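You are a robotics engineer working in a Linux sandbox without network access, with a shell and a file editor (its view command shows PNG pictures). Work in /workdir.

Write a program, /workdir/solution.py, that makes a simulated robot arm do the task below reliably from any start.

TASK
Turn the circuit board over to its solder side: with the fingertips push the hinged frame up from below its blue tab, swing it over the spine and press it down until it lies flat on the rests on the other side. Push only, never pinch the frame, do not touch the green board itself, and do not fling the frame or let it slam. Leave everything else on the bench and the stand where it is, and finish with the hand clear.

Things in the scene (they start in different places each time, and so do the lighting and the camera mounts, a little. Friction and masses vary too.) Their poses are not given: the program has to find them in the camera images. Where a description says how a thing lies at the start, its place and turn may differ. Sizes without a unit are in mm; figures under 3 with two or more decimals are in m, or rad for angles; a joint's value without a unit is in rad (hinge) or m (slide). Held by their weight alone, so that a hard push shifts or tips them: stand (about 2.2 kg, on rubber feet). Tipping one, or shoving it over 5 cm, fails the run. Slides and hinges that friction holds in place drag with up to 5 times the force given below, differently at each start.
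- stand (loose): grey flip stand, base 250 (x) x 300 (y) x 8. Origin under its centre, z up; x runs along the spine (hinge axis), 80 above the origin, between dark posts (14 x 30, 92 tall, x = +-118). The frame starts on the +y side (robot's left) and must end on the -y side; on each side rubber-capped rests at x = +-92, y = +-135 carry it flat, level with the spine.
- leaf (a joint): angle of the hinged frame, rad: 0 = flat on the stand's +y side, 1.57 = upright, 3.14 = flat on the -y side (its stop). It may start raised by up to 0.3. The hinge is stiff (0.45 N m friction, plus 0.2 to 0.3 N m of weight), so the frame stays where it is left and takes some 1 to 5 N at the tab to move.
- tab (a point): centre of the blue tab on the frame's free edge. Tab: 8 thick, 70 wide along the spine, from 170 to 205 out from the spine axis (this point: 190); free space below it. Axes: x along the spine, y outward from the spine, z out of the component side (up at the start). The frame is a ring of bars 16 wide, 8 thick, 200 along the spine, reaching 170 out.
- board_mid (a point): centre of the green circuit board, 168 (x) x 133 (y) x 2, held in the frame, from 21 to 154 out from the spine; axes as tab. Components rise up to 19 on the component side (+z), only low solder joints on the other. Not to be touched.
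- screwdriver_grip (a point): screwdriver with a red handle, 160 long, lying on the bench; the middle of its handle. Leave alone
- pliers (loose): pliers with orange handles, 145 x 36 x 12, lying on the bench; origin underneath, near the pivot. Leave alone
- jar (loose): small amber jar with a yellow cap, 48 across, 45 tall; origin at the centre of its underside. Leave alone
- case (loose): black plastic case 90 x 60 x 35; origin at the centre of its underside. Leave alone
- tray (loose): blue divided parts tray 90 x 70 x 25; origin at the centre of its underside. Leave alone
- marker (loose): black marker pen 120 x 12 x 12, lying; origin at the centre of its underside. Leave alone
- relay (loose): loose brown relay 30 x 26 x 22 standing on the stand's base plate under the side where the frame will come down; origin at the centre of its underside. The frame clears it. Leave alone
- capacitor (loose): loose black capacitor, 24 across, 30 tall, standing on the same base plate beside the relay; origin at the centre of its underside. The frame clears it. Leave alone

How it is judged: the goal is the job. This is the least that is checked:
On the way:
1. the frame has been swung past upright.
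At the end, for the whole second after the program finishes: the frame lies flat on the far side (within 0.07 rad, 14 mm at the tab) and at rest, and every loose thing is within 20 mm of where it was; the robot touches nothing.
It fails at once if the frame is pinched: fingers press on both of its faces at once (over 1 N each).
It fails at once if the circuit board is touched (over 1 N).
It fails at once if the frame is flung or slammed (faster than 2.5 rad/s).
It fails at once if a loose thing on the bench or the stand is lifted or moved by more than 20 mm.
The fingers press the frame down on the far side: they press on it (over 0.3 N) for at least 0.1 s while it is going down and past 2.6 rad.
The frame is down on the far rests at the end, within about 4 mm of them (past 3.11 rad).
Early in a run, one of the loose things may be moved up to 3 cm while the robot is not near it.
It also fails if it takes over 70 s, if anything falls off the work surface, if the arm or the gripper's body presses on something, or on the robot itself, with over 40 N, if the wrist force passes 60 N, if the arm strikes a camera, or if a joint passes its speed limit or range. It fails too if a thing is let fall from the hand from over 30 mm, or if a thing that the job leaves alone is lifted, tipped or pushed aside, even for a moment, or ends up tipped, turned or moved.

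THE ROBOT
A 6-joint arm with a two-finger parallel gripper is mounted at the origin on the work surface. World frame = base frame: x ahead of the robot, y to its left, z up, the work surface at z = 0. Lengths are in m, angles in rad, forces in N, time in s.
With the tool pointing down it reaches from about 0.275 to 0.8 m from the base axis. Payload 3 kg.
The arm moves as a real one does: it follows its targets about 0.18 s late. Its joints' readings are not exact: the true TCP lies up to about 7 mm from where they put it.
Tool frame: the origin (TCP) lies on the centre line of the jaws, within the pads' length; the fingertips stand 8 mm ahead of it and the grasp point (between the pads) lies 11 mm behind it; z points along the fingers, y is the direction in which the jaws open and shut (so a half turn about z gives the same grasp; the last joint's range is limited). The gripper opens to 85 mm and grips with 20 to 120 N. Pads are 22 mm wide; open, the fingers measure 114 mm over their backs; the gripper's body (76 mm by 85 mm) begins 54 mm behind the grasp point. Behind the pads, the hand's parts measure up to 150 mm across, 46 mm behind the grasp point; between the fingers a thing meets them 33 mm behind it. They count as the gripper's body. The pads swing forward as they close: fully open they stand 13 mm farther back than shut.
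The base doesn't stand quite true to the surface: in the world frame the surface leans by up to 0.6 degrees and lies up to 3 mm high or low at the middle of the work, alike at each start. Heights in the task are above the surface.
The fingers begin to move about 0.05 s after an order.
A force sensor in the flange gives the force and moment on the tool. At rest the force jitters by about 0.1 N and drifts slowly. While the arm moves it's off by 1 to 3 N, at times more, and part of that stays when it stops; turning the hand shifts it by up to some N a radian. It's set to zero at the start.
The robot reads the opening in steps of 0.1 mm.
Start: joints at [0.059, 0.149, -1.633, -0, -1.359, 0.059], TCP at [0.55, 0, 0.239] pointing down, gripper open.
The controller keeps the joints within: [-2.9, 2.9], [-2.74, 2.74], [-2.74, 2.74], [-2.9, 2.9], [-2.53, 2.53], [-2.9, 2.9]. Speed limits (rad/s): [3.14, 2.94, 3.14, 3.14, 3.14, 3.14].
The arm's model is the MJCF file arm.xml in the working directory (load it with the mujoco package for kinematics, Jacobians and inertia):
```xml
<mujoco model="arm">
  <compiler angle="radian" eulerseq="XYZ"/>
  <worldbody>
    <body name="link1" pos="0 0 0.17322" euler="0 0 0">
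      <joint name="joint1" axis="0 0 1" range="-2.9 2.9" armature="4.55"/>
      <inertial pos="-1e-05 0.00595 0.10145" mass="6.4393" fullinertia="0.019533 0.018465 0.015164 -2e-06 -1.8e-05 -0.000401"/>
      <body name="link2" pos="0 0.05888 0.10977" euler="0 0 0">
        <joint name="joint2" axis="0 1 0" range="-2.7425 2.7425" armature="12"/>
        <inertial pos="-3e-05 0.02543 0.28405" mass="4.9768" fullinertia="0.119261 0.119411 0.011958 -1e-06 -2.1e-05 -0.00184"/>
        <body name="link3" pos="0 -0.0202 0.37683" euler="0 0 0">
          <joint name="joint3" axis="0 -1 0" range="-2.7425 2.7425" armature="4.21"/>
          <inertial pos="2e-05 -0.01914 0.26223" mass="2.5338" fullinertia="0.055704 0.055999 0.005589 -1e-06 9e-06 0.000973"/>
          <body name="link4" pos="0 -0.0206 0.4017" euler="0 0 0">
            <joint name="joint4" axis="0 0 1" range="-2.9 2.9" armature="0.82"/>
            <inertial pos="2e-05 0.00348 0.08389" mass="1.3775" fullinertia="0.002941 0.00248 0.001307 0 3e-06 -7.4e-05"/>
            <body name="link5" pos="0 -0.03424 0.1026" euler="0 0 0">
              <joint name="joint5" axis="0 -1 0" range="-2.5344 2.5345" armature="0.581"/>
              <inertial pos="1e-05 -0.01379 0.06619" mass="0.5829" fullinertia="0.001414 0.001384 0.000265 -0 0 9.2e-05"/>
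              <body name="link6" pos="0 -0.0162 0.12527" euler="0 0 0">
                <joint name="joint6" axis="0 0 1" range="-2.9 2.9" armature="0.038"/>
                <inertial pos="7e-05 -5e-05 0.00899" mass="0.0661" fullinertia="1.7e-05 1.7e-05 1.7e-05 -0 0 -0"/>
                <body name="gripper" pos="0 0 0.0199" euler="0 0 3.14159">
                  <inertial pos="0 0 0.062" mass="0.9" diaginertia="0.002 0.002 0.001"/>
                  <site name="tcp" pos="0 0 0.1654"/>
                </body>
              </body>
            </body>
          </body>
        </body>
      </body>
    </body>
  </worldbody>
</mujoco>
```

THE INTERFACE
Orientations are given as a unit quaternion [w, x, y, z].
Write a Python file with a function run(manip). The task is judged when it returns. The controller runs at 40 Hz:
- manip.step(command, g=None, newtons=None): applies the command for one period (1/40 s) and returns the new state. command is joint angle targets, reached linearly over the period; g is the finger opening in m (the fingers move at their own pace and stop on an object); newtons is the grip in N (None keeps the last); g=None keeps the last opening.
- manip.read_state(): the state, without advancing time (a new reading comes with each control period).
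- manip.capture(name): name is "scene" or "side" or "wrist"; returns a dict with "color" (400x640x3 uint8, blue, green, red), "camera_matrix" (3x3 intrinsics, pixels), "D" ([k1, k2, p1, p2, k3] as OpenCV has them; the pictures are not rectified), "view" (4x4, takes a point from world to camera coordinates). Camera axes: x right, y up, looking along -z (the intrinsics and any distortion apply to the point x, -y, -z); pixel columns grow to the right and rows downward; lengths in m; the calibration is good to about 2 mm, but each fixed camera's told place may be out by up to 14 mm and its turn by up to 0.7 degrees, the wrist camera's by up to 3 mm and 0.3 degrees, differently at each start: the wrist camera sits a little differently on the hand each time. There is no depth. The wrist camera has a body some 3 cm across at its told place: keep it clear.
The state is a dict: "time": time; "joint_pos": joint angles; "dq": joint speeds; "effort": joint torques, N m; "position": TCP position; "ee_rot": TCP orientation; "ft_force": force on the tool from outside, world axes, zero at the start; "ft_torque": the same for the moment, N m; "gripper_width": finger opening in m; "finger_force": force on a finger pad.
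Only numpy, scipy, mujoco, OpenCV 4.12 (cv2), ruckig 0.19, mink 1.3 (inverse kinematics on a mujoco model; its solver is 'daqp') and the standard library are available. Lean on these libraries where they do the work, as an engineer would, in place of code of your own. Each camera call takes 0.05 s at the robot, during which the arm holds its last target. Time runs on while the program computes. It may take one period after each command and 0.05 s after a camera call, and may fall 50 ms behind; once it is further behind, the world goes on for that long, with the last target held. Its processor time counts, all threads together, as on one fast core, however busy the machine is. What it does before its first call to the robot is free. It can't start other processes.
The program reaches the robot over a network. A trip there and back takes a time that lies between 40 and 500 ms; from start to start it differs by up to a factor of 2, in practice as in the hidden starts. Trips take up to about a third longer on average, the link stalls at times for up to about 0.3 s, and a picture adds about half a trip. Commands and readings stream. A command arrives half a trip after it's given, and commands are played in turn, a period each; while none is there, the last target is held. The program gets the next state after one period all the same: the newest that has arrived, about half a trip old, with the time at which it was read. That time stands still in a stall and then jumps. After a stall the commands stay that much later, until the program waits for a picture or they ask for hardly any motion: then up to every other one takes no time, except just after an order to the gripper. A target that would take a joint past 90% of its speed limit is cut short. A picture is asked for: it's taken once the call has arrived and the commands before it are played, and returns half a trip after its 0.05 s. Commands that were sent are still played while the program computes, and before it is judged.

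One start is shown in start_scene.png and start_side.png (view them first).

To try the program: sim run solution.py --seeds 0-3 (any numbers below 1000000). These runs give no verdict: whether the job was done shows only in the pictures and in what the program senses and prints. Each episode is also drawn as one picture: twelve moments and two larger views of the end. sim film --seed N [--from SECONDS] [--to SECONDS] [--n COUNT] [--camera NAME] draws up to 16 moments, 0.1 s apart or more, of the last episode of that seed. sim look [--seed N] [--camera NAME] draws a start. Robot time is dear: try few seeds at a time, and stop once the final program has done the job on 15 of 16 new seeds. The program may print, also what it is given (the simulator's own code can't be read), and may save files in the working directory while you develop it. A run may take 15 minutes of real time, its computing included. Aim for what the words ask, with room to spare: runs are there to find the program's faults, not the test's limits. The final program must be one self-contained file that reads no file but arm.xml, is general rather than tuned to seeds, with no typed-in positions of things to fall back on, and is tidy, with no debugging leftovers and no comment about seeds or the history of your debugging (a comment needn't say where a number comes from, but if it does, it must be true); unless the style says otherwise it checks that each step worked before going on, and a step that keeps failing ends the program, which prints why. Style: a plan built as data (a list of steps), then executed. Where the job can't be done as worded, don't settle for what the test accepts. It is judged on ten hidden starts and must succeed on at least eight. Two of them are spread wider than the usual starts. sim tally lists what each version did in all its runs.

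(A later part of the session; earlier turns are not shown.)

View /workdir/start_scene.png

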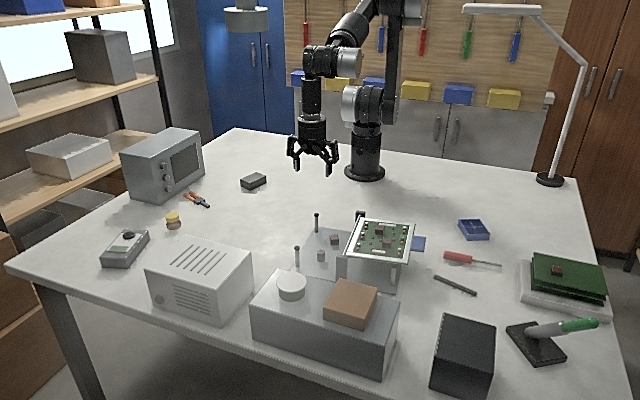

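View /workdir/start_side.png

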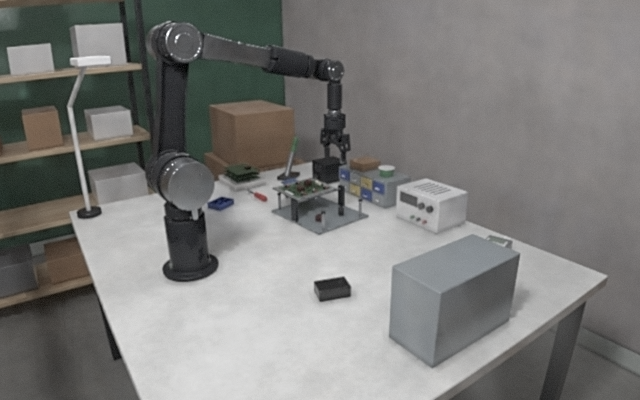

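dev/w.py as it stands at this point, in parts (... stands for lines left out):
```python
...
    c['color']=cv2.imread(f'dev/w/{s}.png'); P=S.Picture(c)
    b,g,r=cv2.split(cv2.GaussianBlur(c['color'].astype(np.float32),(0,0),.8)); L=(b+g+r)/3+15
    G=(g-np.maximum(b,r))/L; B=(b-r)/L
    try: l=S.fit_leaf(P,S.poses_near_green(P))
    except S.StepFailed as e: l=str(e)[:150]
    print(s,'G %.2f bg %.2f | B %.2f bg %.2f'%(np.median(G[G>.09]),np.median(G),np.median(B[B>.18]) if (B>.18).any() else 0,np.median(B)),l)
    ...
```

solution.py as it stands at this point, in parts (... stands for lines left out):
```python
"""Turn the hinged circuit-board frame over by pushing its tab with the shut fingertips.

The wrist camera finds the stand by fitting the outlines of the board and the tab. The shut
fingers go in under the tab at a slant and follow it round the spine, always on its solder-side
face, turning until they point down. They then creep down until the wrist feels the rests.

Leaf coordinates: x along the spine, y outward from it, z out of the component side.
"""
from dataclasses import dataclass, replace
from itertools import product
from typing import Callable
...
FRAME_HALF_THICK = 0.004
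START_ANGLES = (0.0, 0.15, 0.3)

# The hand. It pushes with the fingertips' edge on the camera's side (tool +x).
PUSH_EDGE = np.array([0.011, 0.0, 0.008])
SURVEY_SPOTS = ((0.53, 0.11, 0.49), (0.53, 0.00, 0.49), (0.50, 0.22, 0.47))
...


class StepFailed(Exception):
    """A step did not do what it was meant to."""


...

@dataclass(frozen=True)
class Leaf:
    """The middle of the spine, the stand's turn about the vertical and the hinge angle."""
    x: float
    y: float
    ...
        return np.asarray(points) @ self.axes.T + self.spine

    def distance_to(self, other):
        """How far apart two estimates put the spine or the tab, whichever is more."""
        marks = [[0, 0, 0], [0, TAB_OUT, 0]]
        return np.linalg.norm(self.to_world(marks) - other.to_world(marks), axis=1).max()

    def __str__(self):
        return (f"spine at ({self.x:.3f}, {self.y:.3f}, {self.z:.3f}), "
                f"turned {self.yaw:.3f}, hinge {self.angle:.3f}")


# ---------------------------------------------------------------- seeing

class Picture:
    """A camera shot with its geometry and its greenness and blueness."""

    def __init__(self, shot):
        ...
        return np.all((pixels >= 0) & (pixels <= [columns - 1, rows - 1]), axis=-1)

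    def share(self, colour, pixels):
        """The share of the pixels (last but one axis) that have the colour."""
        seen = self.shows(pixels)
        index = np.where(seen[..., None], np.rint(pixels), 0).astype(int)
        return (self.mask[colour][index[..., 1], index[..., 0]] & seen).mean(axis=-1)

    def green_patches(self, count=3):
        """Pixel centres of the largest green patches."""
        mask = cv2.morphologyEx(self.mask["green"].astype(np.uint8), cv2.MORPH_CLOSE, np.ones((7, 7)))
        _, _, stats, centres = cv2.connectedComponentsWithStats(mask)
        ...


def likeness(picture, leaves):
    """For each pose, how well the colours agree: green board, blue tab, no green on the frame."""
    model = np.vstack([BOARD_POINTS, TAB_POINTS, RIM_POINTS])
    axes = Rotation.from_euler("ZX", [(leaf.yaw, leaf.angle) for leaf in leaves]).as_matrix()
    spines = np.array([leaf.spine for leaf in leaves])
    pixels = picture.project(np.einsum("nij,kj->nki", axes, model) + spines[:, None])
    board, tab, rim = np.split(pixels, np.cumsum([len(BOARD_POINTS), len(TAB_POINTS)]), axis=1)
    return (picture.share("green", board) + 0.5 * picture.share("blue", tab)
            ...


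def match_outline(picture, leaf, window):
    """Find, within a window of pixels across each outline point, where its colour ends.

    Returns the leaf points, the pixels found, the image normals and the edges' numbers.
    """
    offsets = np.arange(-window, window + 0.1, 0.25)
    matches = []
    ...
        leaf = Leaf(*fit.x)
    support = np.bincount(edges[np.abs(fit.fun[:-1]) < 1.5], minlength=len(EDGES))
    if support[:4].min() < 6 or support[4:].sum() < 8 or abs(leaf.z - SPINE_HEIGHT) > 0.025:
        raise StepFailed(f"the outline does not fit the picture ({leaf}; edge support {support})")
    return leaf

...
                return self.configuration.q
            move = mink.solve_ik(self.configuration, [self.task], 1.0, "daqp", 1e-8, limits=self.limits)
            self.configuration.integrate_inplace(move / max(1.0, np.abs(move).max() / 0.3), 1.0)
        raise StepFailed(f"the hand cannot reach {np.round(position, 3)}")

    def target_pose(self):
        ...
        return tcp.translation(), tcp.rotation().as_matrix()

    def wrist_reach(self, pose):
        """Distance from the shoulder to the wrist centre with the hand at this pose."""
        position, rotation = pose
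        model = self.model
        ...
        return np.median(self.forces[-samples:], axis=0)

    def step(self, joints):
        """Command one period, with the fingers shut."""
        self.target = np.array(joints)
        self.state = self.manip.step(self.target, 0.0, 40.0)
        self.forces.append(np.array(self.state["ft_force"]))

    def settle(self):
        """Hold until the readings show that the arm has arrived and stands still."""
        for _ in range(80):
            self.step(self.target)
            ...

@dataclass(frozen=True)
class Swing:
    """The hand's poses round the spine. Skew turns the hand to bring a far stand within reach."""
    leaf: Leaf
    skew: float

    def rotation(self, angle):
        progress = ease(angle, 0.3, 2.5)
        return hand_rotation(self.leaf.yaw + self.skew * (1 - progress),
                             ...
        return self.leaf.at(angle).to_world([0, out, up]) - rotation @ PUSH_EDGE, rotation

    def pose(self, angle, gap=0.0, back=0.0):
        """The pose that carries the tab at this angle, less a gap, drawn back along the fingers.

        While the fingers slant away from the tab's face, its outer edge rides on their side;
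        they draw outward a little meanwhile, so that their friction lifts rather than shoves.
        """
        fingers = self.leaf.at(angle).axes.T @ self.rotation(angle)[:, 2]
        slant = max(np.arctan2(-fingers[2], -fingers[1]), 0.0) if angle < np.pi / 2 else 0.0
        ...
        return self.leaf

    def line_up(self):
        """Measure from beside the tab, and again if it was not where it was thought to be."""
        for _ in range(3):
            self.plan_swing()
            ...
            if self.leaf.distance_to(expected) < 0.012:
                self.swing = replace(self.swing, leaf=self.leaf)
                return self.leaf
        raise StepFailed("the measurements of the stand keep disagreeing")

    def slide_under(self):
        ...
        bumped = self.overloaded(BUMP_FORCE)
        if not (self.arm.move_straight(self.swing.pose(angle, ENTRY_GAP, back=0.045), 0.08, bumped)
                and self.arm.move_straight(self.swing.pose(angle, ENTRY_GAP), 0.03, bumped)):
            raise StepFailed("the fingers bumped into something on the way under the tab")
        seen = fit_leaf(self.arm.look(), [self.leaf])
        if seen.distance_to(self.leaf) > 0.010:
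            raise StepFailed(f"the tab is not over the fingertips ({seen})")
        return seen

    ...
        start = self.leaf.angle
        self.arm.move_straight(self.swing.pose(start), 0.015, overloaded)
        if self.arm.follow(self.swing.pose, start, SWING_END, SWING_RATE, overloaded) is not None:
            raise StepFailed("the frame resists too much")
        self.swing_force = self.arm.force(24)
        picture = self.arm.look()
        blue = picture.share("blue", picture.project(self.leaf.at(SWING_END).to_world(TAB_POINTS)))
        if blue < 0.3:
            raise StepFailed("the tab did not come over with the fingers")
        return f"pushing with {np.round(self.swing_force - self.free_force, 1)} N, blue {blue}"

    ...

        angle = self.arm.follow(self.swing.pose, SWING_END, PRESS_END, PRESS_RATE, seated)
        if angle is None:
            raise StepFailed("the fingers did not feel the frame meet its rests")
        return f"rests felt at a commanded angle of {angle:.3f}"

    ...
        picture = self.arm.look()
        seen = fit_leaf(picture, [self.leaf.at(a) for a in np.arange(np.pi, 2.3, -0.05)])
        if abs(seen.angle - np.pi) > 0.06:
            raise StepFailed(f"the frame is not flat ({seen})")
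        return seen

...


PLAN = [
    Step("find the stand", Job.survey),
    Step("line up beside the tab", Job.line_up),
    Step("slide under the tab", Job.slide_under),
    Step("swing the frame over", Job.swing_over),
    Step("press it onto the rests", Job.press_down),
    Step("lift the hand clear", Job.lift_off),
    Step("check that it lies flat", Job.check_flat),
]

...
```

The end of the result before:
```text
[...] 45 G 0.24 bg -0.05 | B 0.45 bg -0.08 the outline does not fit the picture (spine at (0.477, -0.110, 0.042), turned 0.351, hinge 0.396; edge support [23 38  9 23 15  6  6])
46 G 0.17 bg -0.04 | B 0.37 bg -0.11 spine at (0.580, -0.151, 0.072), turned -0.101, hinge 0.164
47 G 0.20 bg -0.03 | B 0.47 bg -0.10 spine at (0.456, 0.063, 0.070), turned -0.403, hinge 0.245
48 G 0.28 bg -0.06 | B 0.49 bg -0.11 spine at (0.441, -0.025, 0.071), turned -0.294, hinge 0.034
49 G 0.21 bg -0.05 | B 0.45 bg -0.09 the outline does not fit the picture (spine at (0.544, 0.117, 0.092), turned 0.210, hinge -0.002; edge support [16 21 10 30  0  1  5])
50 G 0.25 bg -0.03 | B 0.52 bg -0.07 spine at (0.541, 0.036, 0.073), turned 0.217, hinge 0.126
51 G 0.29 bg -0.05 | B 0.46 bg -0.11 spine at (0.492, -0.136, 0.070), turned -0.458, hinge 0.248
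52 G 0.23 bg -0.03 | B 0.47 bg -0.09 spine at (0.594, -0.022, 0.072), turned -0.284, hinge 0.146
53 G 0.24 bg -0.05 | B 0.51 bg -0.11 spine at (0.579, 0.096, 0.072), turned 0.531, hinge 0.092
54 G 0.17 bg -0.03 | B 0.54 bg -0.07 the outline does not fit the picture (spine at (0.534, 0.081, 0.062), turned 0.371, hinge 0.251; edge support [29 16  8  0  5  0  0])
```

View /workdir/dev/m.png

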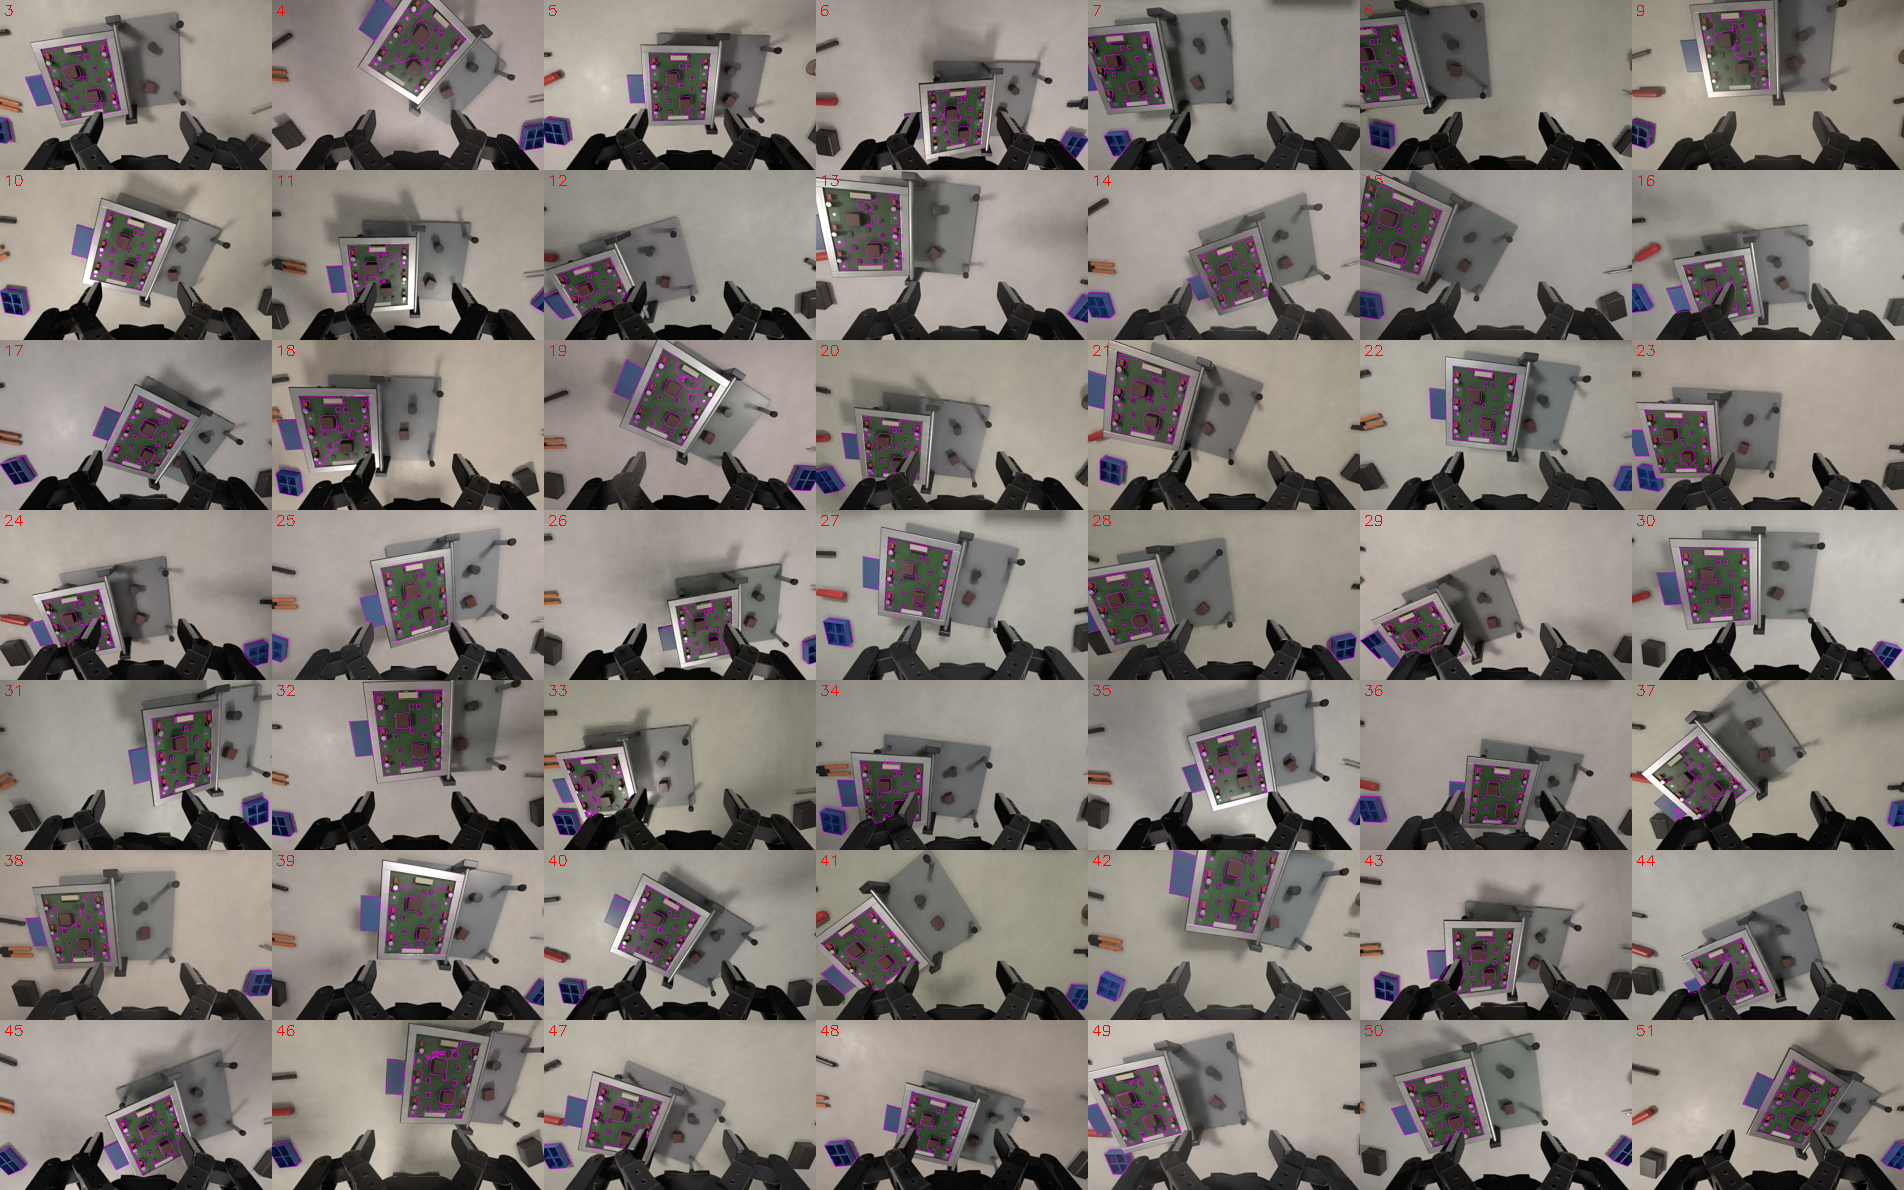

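```bash
cd /workdir; cat > solution.py <<'E'
"""Turn the hinged circuit-board frame over by pushing its tab with the shut fingertips.

The wrist camera finds the stand by fitting the outlines of the board and the tab. The shut
fingers go in under the tab at a slant and follow it round the spine, always on its solder-side
face, turning until they point down. They then creep down until they feel the rests.

Leaf coordinates: x along the spine, y outward from it, z out of the component side.
Lengths are in m, angles in rad, forces in N.
"""
from dataclasses import dataclass, replace
from itertools import product
from typing import Callable

import cv2
import mink
import mujoco
import numpy as np
from ruckig import InputParameter, Ruckig, Trajectory
from scipy.interpolate import CubicSpline
from scipy.ndimage import gaussian_filter1d, map_coordinates
from scipy.optimize import least_squares
from scipy.spatial.transform import Rotation

PERIOD = 1 / 40
TRIES = 3
LAST_RETRY_TIME = 55.0

# The stand and its leaf.
SPINE_HEIGHT = 0.080
BOARD_HALF_WIDTH, BOARD_IN, BOARD_OUT, BOARD_HALF_THICK = 0.084, 0.021, 0.154, 0.001
TAB_HALF_WIDTH, TAB_IN, TAB_OUT = 0.035, 0.170, 0.205
FRAME_HALF_THICK = 0.004
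START_ANGLES = (0.0, 0.1, 0.2, 0.3)

# The hand. It pushes with the fingertips' edge on the camera's side (tool +x).
PUSH_EDGE = np.array([0.011, 0.0, 0.008])
GRIP = 40.0
SURVEY_SPOTS = ((0.57, 0.06, 0.51), (0.49, 0.16, 0.52), (0.62, -0.04, 0.46))
EASY_REACH, FULL_REACH = 0.78, 0.865

# The push.
ENTRY_PITCHES = np.radians([36, 40, 44, 48])
ENTRY_SKEWS = np.radians(np.arange(0, 51, 5))
ENTRY_GAP, ENTRY_RUN = 0.008, 0.060
SWING_END, PRESS_END = np.pi - 0.09, np.pi + 0.09
FLAT_TOLERANCE = 0.045

# Speeds: m/s for travel and approach, rad/s of the hinge for swing and press.
TRAVEL_SPEED, APPROACH_SPEED, ENTRY_SPEED = 0.22, 0.08, 0.03
SWING_RATE, PRESS_RATE = 0.40, 0.014

# Forces: limits at the wrist, and the rises over the hinge's drag that mean the rests are met.
BUMP_FORCE, SWING_FORCE = 10.0, 28.0
SEAT_WRIST_RISE, SEAT_PAD_RISE, SEAT_SURE_RISE = 4.0, 1.5, 12.0
PAD_TOUCH = 0.2


class StepFailed(Exception):
    """A step did not do what it was meant to."""


@dataclass(frozen=True)
class Leaf:
    """The middle of the spine, the stand's turn about the vertical and the hinge angle."""
    x: float
    y: float
    z: float
    yaw: float
    angle: float

    @property
    def spine(self):
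        return np.array([self.x, self.y, self.z])

    @property
    def axes(self):
        return Rotation.from_euler("ZX", [self.yaw, self.angle]).as_matrix()

    def at(self, angle):
        return replace(self, angle=angle)

    def to_world(self, points):
        return np.asarray(points) @ self.axes.T + self.spine

    def distance_to(self, other):
        """How far apart two estimates put the spine or the tab, whichever is more."""
        marks = [[0, 0, 0], [0, TAB_OUT, 0]]
        return np.linalg.norm(self.to_world(marks) - other.to_world(marks), axis=1).max()

    def __str__(self):
        return (f"spine at ({self.x:.3f}, {self.y:.3f}, {self.z:.3f}), "
                f"turned {self.yaw:.3f}, hinge {self.angle:.3f}")


# ---------------------------------------------------------------- seeing

class Picture:
    """A camera shot with its geometry and its greenness and blueness."""

    def __init__(self, shot):
        self.matrix = np.asarray(shot["camera_matrix"], float)
        self.distortion = np.asarray(shot["D"], float)
        view = np.diag([1.0, -1.0, -1.0]) @ np.asarray(shot["view"], float)[:3]
        self.rotation, self.shift = view[:, :3], view[:, 3]
        self.centre = -self.rotation.T @ self.shift

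        # The brighter half of the picture is mostly grey bench: balance the colours on it.
        image = cv2.GaussianBlur(shot["color"].astype(np.float32), (0, 0), 0.8)
        sample = image[::4, ::4].reshape(-1, 3)
        brightness = sample.sum(axis=1)
        grey = np.median(sample[brightness >= np.median(brightness)], axis=0) + 1
        b, g, r = cv2.split(image * (grey.mean() / grey))
        level = (b + g + r) / 3 + 15

        # Closing fills in the small components on the board.
        green = cv2.morphologyEx(g - (b + r) / 2, cv2.MORPH_CLOSE, np.ones((7, 7)))
        self.colour = {"green": green, "blue": b - (g + r) / 2}
        self.mask = {"green": g - np.maximum(b, r) > 0.08 * level,
                     "blue": (b - r > 0.18 * level) & (b - g > 0.09 * level)}

    def project(self, points):
        """Pixels of world points; those far outside the view are kept outside it."""
        local = np.reshape(points, (-1, 3)) @ self.rotation.T + self.shift
        local[:, 2] = np.maximum(local[:, 2], 1e-3)
        local[:, :2] = np.clip(local[:, :2], -1.2 * local[:, 2:], 1.2 * local[:, 2:])
        pixels, _ = cv2.projectPoints(local, np.zeros(3), np.zeros(3), self.matrix, self.distortion)
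        return pixels.reshape(np.shape(points)[:-1] + (2,))

    def point_at_height(self, pixel, height):
        u, v = cv2.undistortPoints(np.array([[pixel]], float), self.matrix, self.distortion)[0, 0]
        ray = self.rotation.T @ [u, v, 1.0]
        return self.centre + ray * (height - self.centre[2]) / ray[2]

    def shows(self, pixels):
        rows, columns = self.mask["green"].shape
        return np.all((pixels >= 0) & (pixels <= [columns - 1, rows - 1]), axis=-1)

    def share(self, colour, pixels):
        """The share of the pixels (last but one axis) that have the colour."""
        seen = self.shows(pixels)
        index = np.where(seen[..., None], np.rint(pixels), 0).astype(int)
        return (self.mask[colour][index[..., 1], index[..., 0]] & seen).mean(axis=-1)

    def green_patches(self, count=3):
        """Pixel centres of the largest green patches."""
        mask = cv2.morphologyEx(self.mask["green"].astype(np.uint8), cv2.MORPH_OPEN, np.ones((3, 3)))
        mask = cv2.morphologyEx(mask, cv2.MORPH_CLOSE, np.ones((15, 15)))
        _, _, stats, centres = cv2.connectedComponentsWithStats(mask)
        areas = stats[1:, cv2.CC_STAT_AREA]
        return [centres[1 + i] for i in np.argsort(-areas)[:count] if areas[i] > 1000]


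def grid(xs, ys):
    return np.array([(x, y, 0.0) for x in xs for y in ys])


BOARD_POINTS = grid(np.linspace(-0.079, 0.079, 5), np.linspace(0.027, 0.148, 5))
TAB_POINTS = grid((-0.028, -0.020, 0.020, 0.028), (0.179, 0.197))
RIM_POINTS = np.vstack([grid((-0.092, 0.092), (0.04, 0.09, 0.14)),
                        grid((-0.06, 0.0, 0.06), (0.012, 0.163))])

# Outline edges, the board's four first: colour, the two ends and the outward direction.
EDGES = [("green", (-BOARD_HALF_WIDTH, BOARD_IN), (BOARD_HALF_WIDTH, BOARD_IN), (0, -1)),
         ("green", (-BOARD_HALF_WIDTH, BOARD_OUT), (BOARD_HALF_WIDTH, BOARD_OUT), (0, 1)),
         ("green", (-BOARD_HALF_WIDTH, BOARD_IN), (-BOARD_HALF_WIDTH, BOARD_OUT), (-1, 0)),
         ("green", (BOARD_HALF_WIDTH, BOARD_IN), (BOARD_HALF_WIDTH, BOARD_OUT), (1, 0)),
         ("blue", (-TAB_HALF_WIDTH, TAB_OUT), (TAB_HALF_WIDTH, TAB_OUT), (0, 1)),
         ("blue", (-TAB_HALF_WIDTH, TAB_IN), (-TAB_HALF_WIDTH, TAB_OUT), (-1, 0)),
         ("blue", (TAB_HALF_WIDTH, TAB_IN), (TAB_HALF_WIDTH, TAB_OUT), (1, 0))]
EDGE_SPACING = {"green": 0.004, "blue": 0.0025}


def likeness(picture, leaves):
    """For each pose, how well the colours agree: green board, blue tab, no green on the frame."""
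    model = np.vstack([BOARD_POINTS, TAB_POINTS, RIM_POINTS])
    axes = Rotation.from_euler("ZX", [(leaf.yaw, leaf.angle) for leaf in leaves]).as_matrix()
    spines = np.array([leaf.spine for leaf in leaves])
    pixels = picture.project(np.einsum("nij,kj->nki", axes, model) + spines[:, None])
    board, tab, rim = np.split(pixels, np.cumsum([len(BOARD_POINTS), len(TAB_POINTS)]), axis=1)
    return (picture.share("green", board) + 0.5 * picture.share("blue", tab)
            - 0.7 * picture.share("green", rim))


def rough_poses(picture):
    """For each start angle, the likeliest pose that puts the board on a green patch."""
    patches = picture.green_patches()
    if not patches:
        return []
    middle = (BOARD_IN + BOARD_OUT) / 2
    shifts = (-0.012, 0.0, 0.012)
    best = []
    for angle in START_ANGLES:
        out, up = middle * np.cos(angle), middle * np.sin(angle)
        boards = [picture.point_at_height(patch, SPINE_HEIGHT + up) for patch in patches]
        leaves = [Leaf(board[0] + dx + out * np.sin(yaw), board[1] + dy - out * np.cos(yaw),
                       SPINE_HEIGHT, yaw, angle)
                  for board, yaw, dx, dy in product(boards, np.arange(-1.2, 1.21, 0.1), shifts, shifts)]
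        best.append(leaves[likeness(picture, leaves).argmax()])
    return best


def outline_points(leaf, eye):
    """Points of the outline as seen from the eye: a bar on the eye's side hides the board's edge."""
    eye = leaf.axes.T @ (eye - leaf.spine)
    for colour, start, end, outward in EDGES:
        height = 0.0
        if colour == "green":
            hidden = np.dot(eye[:2] - start, outward) > 0
            height = np.sign(eye[2]) * (FRAME_HALF_THICK if hidden else BOARD_HALF_THICK)
        count = int(np.linalg.norm(np.subtract(end, start)) / EDGE_SPACING[colour])
        points = np.linspace((*start, height), (*end, height), count)[1:-1]
        yield colour, points, np.array([*outward, 0.0])


def match_outline(picture, leaf, window):
    """Find, within a window of pixels across each outline point, where its colour ends.

    Returns the leaf points, the pixels found, the image normals and the edges' numbers.
    """
    offsets = np.arange(-window, window + 0.1, 0.25)
    matches = []
    for edge, (colour, points, outward) in enumerate(outline_points(leaf, picture.centre)):
        pixels = picture.project(leaf.to_world(points))
        normals = np.gradient(pixels, axis=0)[:, ::-1] * [1, -1]
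        outside = picture.project(leaf.to_world(points + 0.002 * outward)) - pixels
        normals *= np.sign((normals * outside).sum(axis=1, keepdims=True))
        normals /= np.linalg.norm(normals, axis=1, keepdims=True) + 1e-9
        lines = pixels[:, None] + offsets[:, None] * normals[:, None]
        profile = map_coordinates(picture.colour[colour], [lines[..., 1], lines[..., 0]],
                                  order=1, mode="nearest")
        fall = -4 * gaussian_filter1d(profile, 3, axis=1, order=1, mode="nearest")
        good = picture.shows(pixels) & (fall.max(axis=1) > 1.2)
        found = pixels + offsets[fall.argmax(axis=1), None] * normals
        matches.append((points[good], found[good], normals[good], np.full(good.sum(), edge)))
    return [np.concatenate(column) for column in zip(*matches)]


def refine(picture, leaf):
    """Move a pose until its outline lies on the picture's. Returns it and each edge's support."""
    for window in (20, 14, 9, 6, 4, 3):
        points, found, normals, edges = match_outline(picture, leaf, window)
        if len(points) < 40:
            return leaf, np.zeros(len(EDGES), int)

        def misfit(pose):
            across = ((picture.project(Leaf(*pose).to_world(points)) - found) * normals).sum(axis=1)
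            return np.append(across, (pose[2] - SPINE_HEIGHT) / 0.004)

        fit = least_squares(misfit, [*leaf.spine, leaf.yaw, leaf.angle], loss="cauchy",
                            f_scale=window / 4, x_scale=[1, 1, 1, 8, 8], max_nfev=8)
        leaf = Leaf(*fit.x)
    return leaf, np.bincount(edges[np.abs(fit.fun[:-1]) < 1.5], minlength=len(EDGES))


def fit_leaf(picture, guesses):
    """The best-supported pose that the guesses lead to."""
    if not guesses:
        raise StepFailed("there is no green board in the picture")
    leaf, support = max((refine(picture, guess) for guess in guesses), key=lambda fit: fit[1].sum())
    board, tab = support[:4], support[4:]
    if ((board >= 8).sum() < 3 or board.sum() < 65 or tab.sum() < 12
            or abs(leaf.z - SPINE_HEIGHT) > 0.025):
        raise StepFailed(f"the outline does not fit the picture ({leaf}; edge support {support})")
    return leaf


# ---------------------------------------------------------------- moving

def never():
    return False


class Arm:
    """Kinematics and smooth, guarded motion. A pose is (TCP position, rotation matrix)."""

    def __init__(self):
        self.model = mujoco.MjModel.from_xml_path("arm.xml")
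        self.configuration = mink.Configuration(self.model)
        self.task = mink.FrameTask("tcp", "site", position_cost=1.0, orientation_cost=0.3,
                                   lm_damping=0.1)
        self.limits = [mink.ConfigurationLimit(self.model, min_distance_from_limits=0.05)]
        self.manip = None
        self.target = None
        self.states = []

    def connect(self, manip):
        self.manip = manip
        self.states.append(manip.read_state())
        self.target = np.array(self.states[-1]["joint_pos"])

    def solve(self, pose, guess):
        """Joint angles for a pose, near the guess."""
        position, rotation = pose
        self.configuration.update(np.array(guess))
        self.task.set_target(mink.SE3.from_rotation_and_translation(
            mink.SO3.from_matrix(rotation), np.asarray(position, float)))
        for _ in range(100):
            if np.linalg.norm(self.task.compute_error(self.configuration)) < 5e-5:
                return self.configuration.q
            move = mink.solve_ik(self.configuration, [self.task], 1.0, "daqp", 1e-8, limits=self.limits)
            self.configuration.integrate_inplace(move / max(1.0, np.abs(move).max() / 0.3), 1.0)
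        raise StepFailed(f"the hand cannot reach {np.round(position, 3)}")

    def target_pose(self):
        self.configuration.update(self.target)
        tcp = self.configuration.get_transform_frame_to_world("tcp", "site")
        return tcp.translation(), tcp.rotation().as_matrix()

    def wrist_reach(self, pose):
        """Distance from the shoulder to the wrist centre with the hand at this pose."""
        position, rotation = pose
        model = self.model
        hand = model.body("link6").pos[2] + model.body("gripper").pos[2] + model.site("tcp").pos[2]
        shoulder = [0, 0, model.body("link1").pos[2] + model.body("link2").pos[2]]
        return np.linalg.norm(position - hand * rotation[:, 2] - shoulder)

    def read(self, name, samples=3):
        """The median of a reading over the last few periods."""
        return np.median([state[name] for state in self.states[-samples:]], axis=0)

    def step(self, joints):
        """Command one period, with the fingers shut."""
        self.target = np.array(joints)
        self.states.append(self.manip.step(self.target, 0.0, GRIP))

    def settle(self):
        """Hold until the readings show that the arm has arrived and stands still."""
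        for _ in range(120):
            self.step(self.target)
            if (np.abs(self.read("joint_pos", 1) - self.target).max() < 0.005
                    and np.abs(self.read("dq")).max() < 0.015):
                return
        raise StepFailed("the arm does not come to rest at its target")

    def follow(self, path, start, end, speed, stop=never):
        """Follow the poses path(u) from start to end. Returns False if stop() cut it short."""
        shares = np.linspace(0, 1, int(np.clip(4 * abs(end - start) / speed, 8, 32)))
        knots = [self.target]
        for share in shares:
            knots.append(self.solve(path(start + share * (end - start)), knots[-1]))
        joints = CubicSpline(shares, knots[1:])

        rate = min(speed / abs(end - start), 1.2 / np.abs(joints(shares, 1)).max(initial=1e-3))
        request, timing = InputParameter(1), Trajectory(1)
        request.current_position, request.target_position = [0.0], [1.0]
        request.max_velocity, request.max_acceleration = [rate], [2 * rate]
        request.max_jerk = [10 * rate]
        Ruckig(1).calculate(request, timing)
        for time in np.arange(PERIOD, timing.duration + PERIOD, PERIOD):
            self.step(joints(timing.at_time(min(time, timing.duration))[0][0]))
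            if stop():
                return False
        return True

    def move(self, pose, speed=TRAVEL_SPEED, stop=never):
        """Move along a line, turning evenly. Returns False if stop() cut it short."""
        origin, rotation = self.target_pose()
        shift = pose[0] - origin
        twist = Rotation.from_matrix(pose[1] @ rotation.T).as_rotvec()
        length = max(np.linalg.norm(shift), 0.2 * np.linalg.norm(twist), 1e-3)

        def line(u):
            return origin + u * shift, Rotation.from_rotvec(u * twist).as_matrix() @ rotation

        return self.follow(line, 0.0, 1.0, speed / length, stop)

    def look(self, camera="wrist"):
        self.settle()
        return Picture(self.manip.capture(camera))


def hand_rotation(heading, pitch):
    """Fingers pointing along -y turned by heading, pitch below level, the camera uppermost."""
    return Rotation.from_euler("ZYX", [heading - np.pi / 2, pitch - np.pi / 2, np.pi]).as_matrix()


def ease(value, start, end):
    u = np.clip((value - start) / (end - start), 0, 1)
    return u * u * (3 - 2 * u)


@dataclass(frozen=True)
class Swing:
    """The hand's poses round the spine.

    The fingers start at a pitch below level and, to bring a far stand within reach, at a skew
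    about the vertical. Both ease off until the fingers point straight down.
    """
    leaf: Leaf
    pitch: float
    skew: float

    def rotation(self, angle):
        progress = ease(angle, 0.3, 2.5)
        return hand_rotation(self.leaf.yaw + self.skew * (1 - progress),
                             self.pitch + (np.pi / 2 - self.pitch) * progress)

    def place(self, angle, out, up):
        """The pose that puts the pushing edge out from the spine and up from the leaf's plane.

        A skewed hand keeps to the near end of the tab, so that its knuckles clear the corner.
        """
        rotation = self.rotation(angle)
        point = self.leaf.at(angle).to_world([-0.024 * np.sin(self.skew), out, up])
        return point - rotation @ PUSH_EDGE, rotation

    def pose(self, angle, gap=0.0, back=0.0):
        """The pose that carries the tab at this angle, less a gap, drawn back along the fingers.

        While the fingers slant away from the tab's face, its outer edge rides on their side;
        they draw outward a little meanwhile, so that their friction lifts rather than shoves.
        """
        out = 0.187 + 0.005 * ease(angle, -0.1, 0.7) - 0.003 * ease(angle, 0.7, 2.5)
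        side = self.leaf.at(angle).axes.T @ self.rotation(angle)[:, 0]
        overhang = np.array([-TAB_HALF_WIDTH / 2, TAB_OUT - out])
        drop = max(-side[:2] @ overhang, 0.0) / max(side[2], 0.1)
        position, rotation = self.place(angle, out, -FRAME_HALF_THICK - drop - gap)
        return position - back * rotation[:, 2], rotation

    def hover(self):
        """Above and behind the entry, with the board and the tab in the camera's view."""
        position, rotation = self.place(self.leaf.angle, 0.190, 0.045)
        heading = rotation[:, 2] * [1, 1, 0]
        return position - 0.060 * heading / np.linalg.norm(heading), rotation


def easiest_swing(arm, leaf):
    """The swing that best balances a small skew, a shallow pitch and an unstretched arm."""
    def reach(swing):
        poses = [swing.hover(), swing.pose(leaf.angle, ENTRY_GAP, ENTRY_RUN), swing.pose(0.6)]
        return max(map(arm.wrist_reach, poses))

    def cost(swing):
        stretch = max(reach(swing) - EASY_REACH, 0.0) / (FULL_REACH - EASY_REACH)
        steepness = (swing.pitch - ENTRY_PITCHES[0]) / np.ptp(ENTRY_PITCHES)
        return (swing.skew / ENTRY_SKEWS[-1]) ** 2 + steepness ** 2 + stretch ** 2 + 10 * (stretch > 1)

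    return min((Swing(leaf, *entry) for entry in product(ENTRY_PITCHES, ENTRY_SKEWS)), key=cost)


# ---------------------------------------------------------------- the steps

class Job:
    """The steps of the job. Each checks its own result, and returns a note or raises StepFailed."""

    def __init__(self, arm):
        self.arm = arm
        self.leaf = None
        self.swing = None
        self.surveys = 0
        self.at_tab = False
        self.wrist_drag = 0.0
        self.pad_drag = 0.0

    def force_guard(self, limit):
        """A test for whether the wrist force has changed by more than the limit from now."""
        start = self.arm.read("ft_force", 5)
        return lambda: np.linalg.norm(self.arm.read("ft_force") - start) > limit

    def survey(self):
        spot = SURVEY_SPOTS[self.surveys % len(SURVEY_SPOTS)]
        self.surveys += 1
        self.arm.move((np.array(spot), hand_rotation(np.pi / 2, np.pi / 2)))
        picture = self.arm.look()
        self.leaf = fit_leaf(picture, rough_poses(picture))
        return self.leaf

    def line_up(self):
        """Measure from beside the tab, and again if it was not where it was thought to be."""
        for _ in range(TRIES):
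            self.swing = easiest_swing(self.arm, self.leaf)
            self.arm.move(self.swing.hover())
            picture = self.arm.look()
            expected, self.leaf = self.leaf, fit_leaf(picture, [self.leaf] + rough_poses(picture))
            if self.leaf.distance_to(expected) < 0.015:
                self.swing = replace(self.swing, leaf=self.leaf)
                return f"{self.leaf}; entering at pitch {self.swing.pitch:.2f}, skew {self.swing.skew:.2f}"
        raise StepFailed("the measurements of the stand keep disagreeing")

    def slide_under(self):
        if self.arm.read("gripper_width") > 0.003:
            raise StepFailed("the fingers are not shut")
        self.at_tab = True
        bumped = self.force_guard(BUMP_FORCE)
        for back, speed in ((ENTRY_RUN, APPROACH_SPEED), (0.0, ENTRY_SPEED)):
            if not self.arm.move(self.swing.pose(self.leaf.angle, ENTRY_GAP, back), speed, bumped):
                raise StepFailed("the fingers bumped into something on the way under the tab")
        seen = fit_leaf(self.arm.look(), [self.leaf])
        if seen.distance_to(self.leaf) > 0.008:
            raise StepFailed(f"the tab is not over the fingertips ({seen})")
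        self.leaf = seen
        self.swing = replace(self.swing, leaf=seen)
        return seen

    def swing_over(self):
        overloaded = self.force_guard(SWING_FORCE)
        start = self.leaf.angle
        if not (self.arm.move(self.swing.pose(start), ENTRY_SPEED / 2, overloaded)
                and self.arm.follow(self.swing.pose, start, SWING_END, SWING_RATE, overloaded)):
            raise StepFailed("the frame resists too much")
        pad = self.arm.read("finger_force", 24)
        self.wrist_drag = self.arm.read("ft_force", 24)[2]
        self.pad_drag = max(self.pad_drag, pad)
        self.leaf = self.leaf.at(SWING_END)
        picture = self.arm.look()
        blue = picture.share("blue", picture.project(self.leaf.to_world(TAB_POINTS)))
        if pad < PAD_TOUCH and blue < 0.5:
            raise StepFailed("the tab did not come over with the fingers")
        return f"{pad:.1f} N on a pad, {blue:.0%} of the tab seen"

    def press_down(self):
        def seated():
            wrist = self.arm.read("ft_force")[2] - self.wrist_drag
            pad = self.arm.read("finger_force") - self.pad_drag
            return wrist > SEAT_SURE_RISE or (wrist > SEAT_WRIST_RISE and pad > SEAT_PAD_RISE)

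        if self.arm.follow(self.swing.pose, SWING_END, PRESS_END, PRESS_RATE, seated):
            raise StepFailed("the fingers did not feel the frame meet its rests")
        offset = self.arm.read("position")[2] - self.swing.pose(np.pi)[0][2]
        return f"rests felt {1000 * offset:+.1f} mm from the expected height"

    def lift_off(self):
        position, rotation = self.arm.target_pose()
        self.arm.move((position + [0, 0, 0.12], rotation), 2 * APPROACH_SPEED)
        self.arm.settle()
        if self.arm.read("finger_force") > PAD_TOUCH:
            raise StepFailed("the fingers still touch something")
        self.at_tab = False
        return "nothing on the pads"

    def check_flat(self):
        """Look across the spine at a slant, from where the hinge angle shows well."""
        spot = self.leaf.at(0.0).to_world([0, 0.04, 0.12])
        self.arm.move((spot, hand_rotation(self.leaf.yaw + self.swing.skew, np.radians(45))))
        seen = fit_leaf(self.arm.look(), [self.leaf.at(np.pi - lift) for lift in (0.0, 0.1, 0.2)])
        if abs(seen.angle - np.pi) > FLAT_TOLERANCE:
            raise StepFailed(f"the frame is not flat ({seen})")
        return f"{seen}; the stand seems {1000 * seen.distance_to(self.leaf.at(np.pi)):.0f} mm off"

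    def stand_clear(self):
        """Back away from the tab, round the frame's sweep, and stop high above the spine."""
        if self.leaf is None:
            return "already clear"
        stand = self.leaf.at(0.0)
        if self.at_tab:
            position, rotation = self.arm.target_pose()
            far_side = stand.axes[:, 1] @ (position - stand.spine) < 0
            away = stand.axes @ [0, -0.05 * far_side, 0.03] - 0.05 * rotation[:, 2]
            self.arm.move((position - 0.02 * rotation[:, 2], rotation), APPROACH_SPEED)
            self.arm.move((position + away, rotation), APPROACH_SPEED)
            self.at_tab = False
        self.arm.move((stand.to_world([0, 0, 0.33]), hand_rotation(stand.yaw, np.pi / 2)))
        self.arm.settle()
        return "above the spine"

    def regain_tab(self):
        """See how far the frame has come, and put the fingertips behind its tab again."""
        leaves = [self.leaf.at(angle) for angle in np.linspace(0, np.pi, 64)]
        score = sum(likeness(self.arm.look(camera), leaves) for camera in ("wrist", "scene", "side"))
        angle = leaves[gaussian_filter1d(score, 1.5, mode="nearest").argmax()].angle
        if angle < 0.45:
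            self.survey()
            self.line_up()
            return self.slide_under()
        self.leaf = self.leaf.at(angle - 0.25)
        self.arm.move(self.swing.place(self.leaf.angle, 0.25, 0.0))
        self.arm.settle()
        self.at_tab = True
        if not self.arm.move(self.swing.pose(self.leaf.angle), ENTRY_SPEED, self.force_guard(BUMP_FORCE)):
            raise StepFailed("the fingers bumped into something on the way behind the tab")
        return f"frame seen at {angle:.2f}"


@dataclass(frozen=True)
class Step:
    """An action, and the actions that prepare another try of it after a failure."""
    name: str
    action: Callable
    before_retry: tuple = ()


BACK_TO_TAB = (Job.stand_clear, Job.regain_tab)
PLAN = [
    Step("find the stand", Job.survey),
    Step("line up beside the tab", Job.line_up, (Job.survey,)),
    Step("slide under the tab", Job.slide_under, (Job.stand_clear, Job.survey, Job.line_up)),
    Step("swing the frame over", Job.swing_over, BACK_TO_TAB),
    Step("press it onto the rests", Job.press_down, BACK_TO_TAB + (Job.swing_over,)),
    Step("lift the fingers off", Job.lift_off),
    Step("check that it lies flat", Job.check_flat,
         BACK_TO_TAB + (Job.swing_over, Job.press_down, Job.lift_off)),
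    Step("stand clear", Job.stand_clear),
]


def carry_out(step, job):
    """Try a step until it works or the tries or the time run out. Returns whether it worked."""
    for attempt in range(TRIES):
        try:
            for action in step.before_retry if attempt else ():
                print(f"  to try again, {action.__name__}: {action(job)}")
            note = step.action(job)
        except StepFailed as failure:
            print(f"{step.name}: failed, {failure}")
            if job.arm.read("time", 1) > LAST_RETRY_TIME:
                print("There is no time left for another try.")
                return False
        else:
            print(f"{job.arm.read('time', 1):4.1f} s  {step.name}: {note}")
            return True
    return False


def run(manip):
    arm = Arm()
    arm.connect(manip)
    job = Job(arm)
    for step in PLAN:
        if not carry_out(step, job):
            print(f"Stopped: could not {step.name}.")
            carry_out(PLAN[-1], job)
            return
    print("The board lies solder side up.")
E
sed -i 's/S.poses_near_green(P)/S.rough_poses(P)/' dev/w.py; time python dev/w.py | cut -d'|' -f1,2 | sed 's/G .* bg -0.[0-9]* //'
```

View /workdir/dev/m.png

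```text
3 spine at (0.554, 0.037, 0.074), turned 0.140, hinge 0.160
4 spine at (0.557, -0.081, 0.068), turned -0.653, hinge 0.164
5 spine at (0.521, -0.078, 0.072), turned -0.017, hinge 0.072
6 spine at (0.449, -0.090, 0.076), turned -0.005, hinge 0.259
7 the outline does not fit the picture (spine at (0.568, 0.137, 0.074), turned 0.060, hinge 0.081; edge support [40 19 20 31  0  8  0])
8 the outline does not fit the picture (spine at (0.583, 0.182, 0.075), turned 0.070, hinge 0.060; edge support [40  5 20 17  0  0  0])
9 spine at (0.608, -0.012, 0.079), turned 0.046, hinge -0.006
10 spine at (0.508, -0.053, 0.073), turned -0.321, hinge 0.099
11 spine at (0.476, -0.013, 0.076), turned -0.015, hinge 0.133
12 the outline does not fit the picture (spine at (0.435, 0.165, 0.013), turned 0.276, hinge 0.426; edge support [31 19  0 17 17 10 10])
13 the outline does not fit the picture (spine at (0.578, 0.100, 0.077), turned -0.082, hinge 0.212; edge support [38 20 19 31  0  6  2])
14 spine at (0.507, -0.104, 0.074), turned 0.351, hinge 0.016
15 the outline does not fit the picture (spine at (0.548, 0.140, 0.076), turned -0.478, hinge 0.252; edge support [40 13 17 31  0  0  0])
16 spine at (0.453, 0.035, 0.077), turned 0.109, hinge 0.201
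17 spine at (0.461, -0.095, 0.074), turned -0.465, hinge 0.185
18 spine at (0.515, 0.075, 0.077), turned -0.038, hinge 0.211
19 spine at (0.541, -0.054, 0.070), turned -0.509, hinge 0.159
20 spine at (0.458, 0.065, 0.079), turned -0.128, hinge 0.068
21 spine at (0.555, 0.087, 0.075), turned -0.338, hinge 0.195
22 spine at (0.560, -0.048, 0.074), turned -0.113, hinge 0.009
23 spine at (0.482, 0.129, 0.077), turned -0.056, hinge 0.098
24 spine at (0.467, 0.059, 0.072), turned 0.166, hinge 0.127
25 spine at (0.539, -0.099, 0.073), turned 0.148, hinge 0.283
26 spine at (0.452, -0.146, 0.075), turned 0.153, hinge 0.099
27 spine at (0.545, 0.003, 0.073), turned -0.209, hinge 0.050
28 the outline does not fit the picture (spine at (0.517, 0.139, 0.073), turned 0.139, hinge 0.240; edge support [40 28 31 29  0  8  0])
29 spine at (0.447, 0.107, 0.074), turned 0.376, hinge 0.192
30 spine at (0.552, 0.029, 0.073), turned -0.021, hinge 0.193
31 spine at (0.575, -0.178, 0.075), turned 0.151, hinge 0.291
32 spine at (0.607, -0.085, 0.074), turned 0.056, hinge 0.174
33 spine at (0.478, 0.123, 0.071), turned 0.097, hinge 0.026
34 spine at (0.452, 0.063, 0.074), turned -0.118, hinge 0.195
35 spine at (0.545, -0.101, 0.071), turned 0.256, hinge 0.049
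36 spine at (0.435, -0.082, 0.072), turned -0.153, hinge 0.123
37 spine at (0.545, 0.096, 0.073), turned 0.655, hinge 0.207
38 spine at (0.547, 0.054, 0.074), turned 0.040, hinge 0.026
39 spine at (0.564, -0.100, 0.074), turned -0.125, hinge 0.197
40 spine at (0.495, -0.016, 0.073), turned -0.513, hinge 0.026
41 spine at (0.540, 0.128, 0.061), turned 0.617, hinge 0.323
42 spine at (0.615, -0.097, 0.075), turned -0.241, hinge 0.264
43 spine at (0.465, -0.047, 0.073), turned -0.081, hinge 0.273
44 spine at (0.458, 0.017, 0.078), turned 0.384, hinge 0.122
45 the outline does not fit the picture (spine at (0.476, -0.110, 0.041), turned 0.348, hinge 0.406; edge support [24 38  9 23 26 11 11])
46 spine at (0.581, -0.152, 0.074), turned -0.099, hinge 0.134
47 spine at (0.457, 0.062, 0.072), turned -0.398, hinge 0.232
48 spine at (0.441, -0.025, 0.071), turned -0.291, hinge 0.031
49 spine at (0.544, 0.112, 0.070), turned 0.198, hinge 0.203
50 spine at (0.541, 0.036, 0.073), turned 0.217, hinge 0.124
51 spine at (0.492, -0.136, 0.070), turned -0.457, hinge 0.242
52 spine at (0.594, -0.022, 0.073), turned -0.283, hinge 0.130
53 spine at (0.579, 0.096, 0.073), turned 0.531, hinge 0.085
54 spine at (0.490, 0.060, 0.070), turned 0.376, hinge 0.222

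real	0m39.911s
user	0m39.587s
sys	0m0.924s
```

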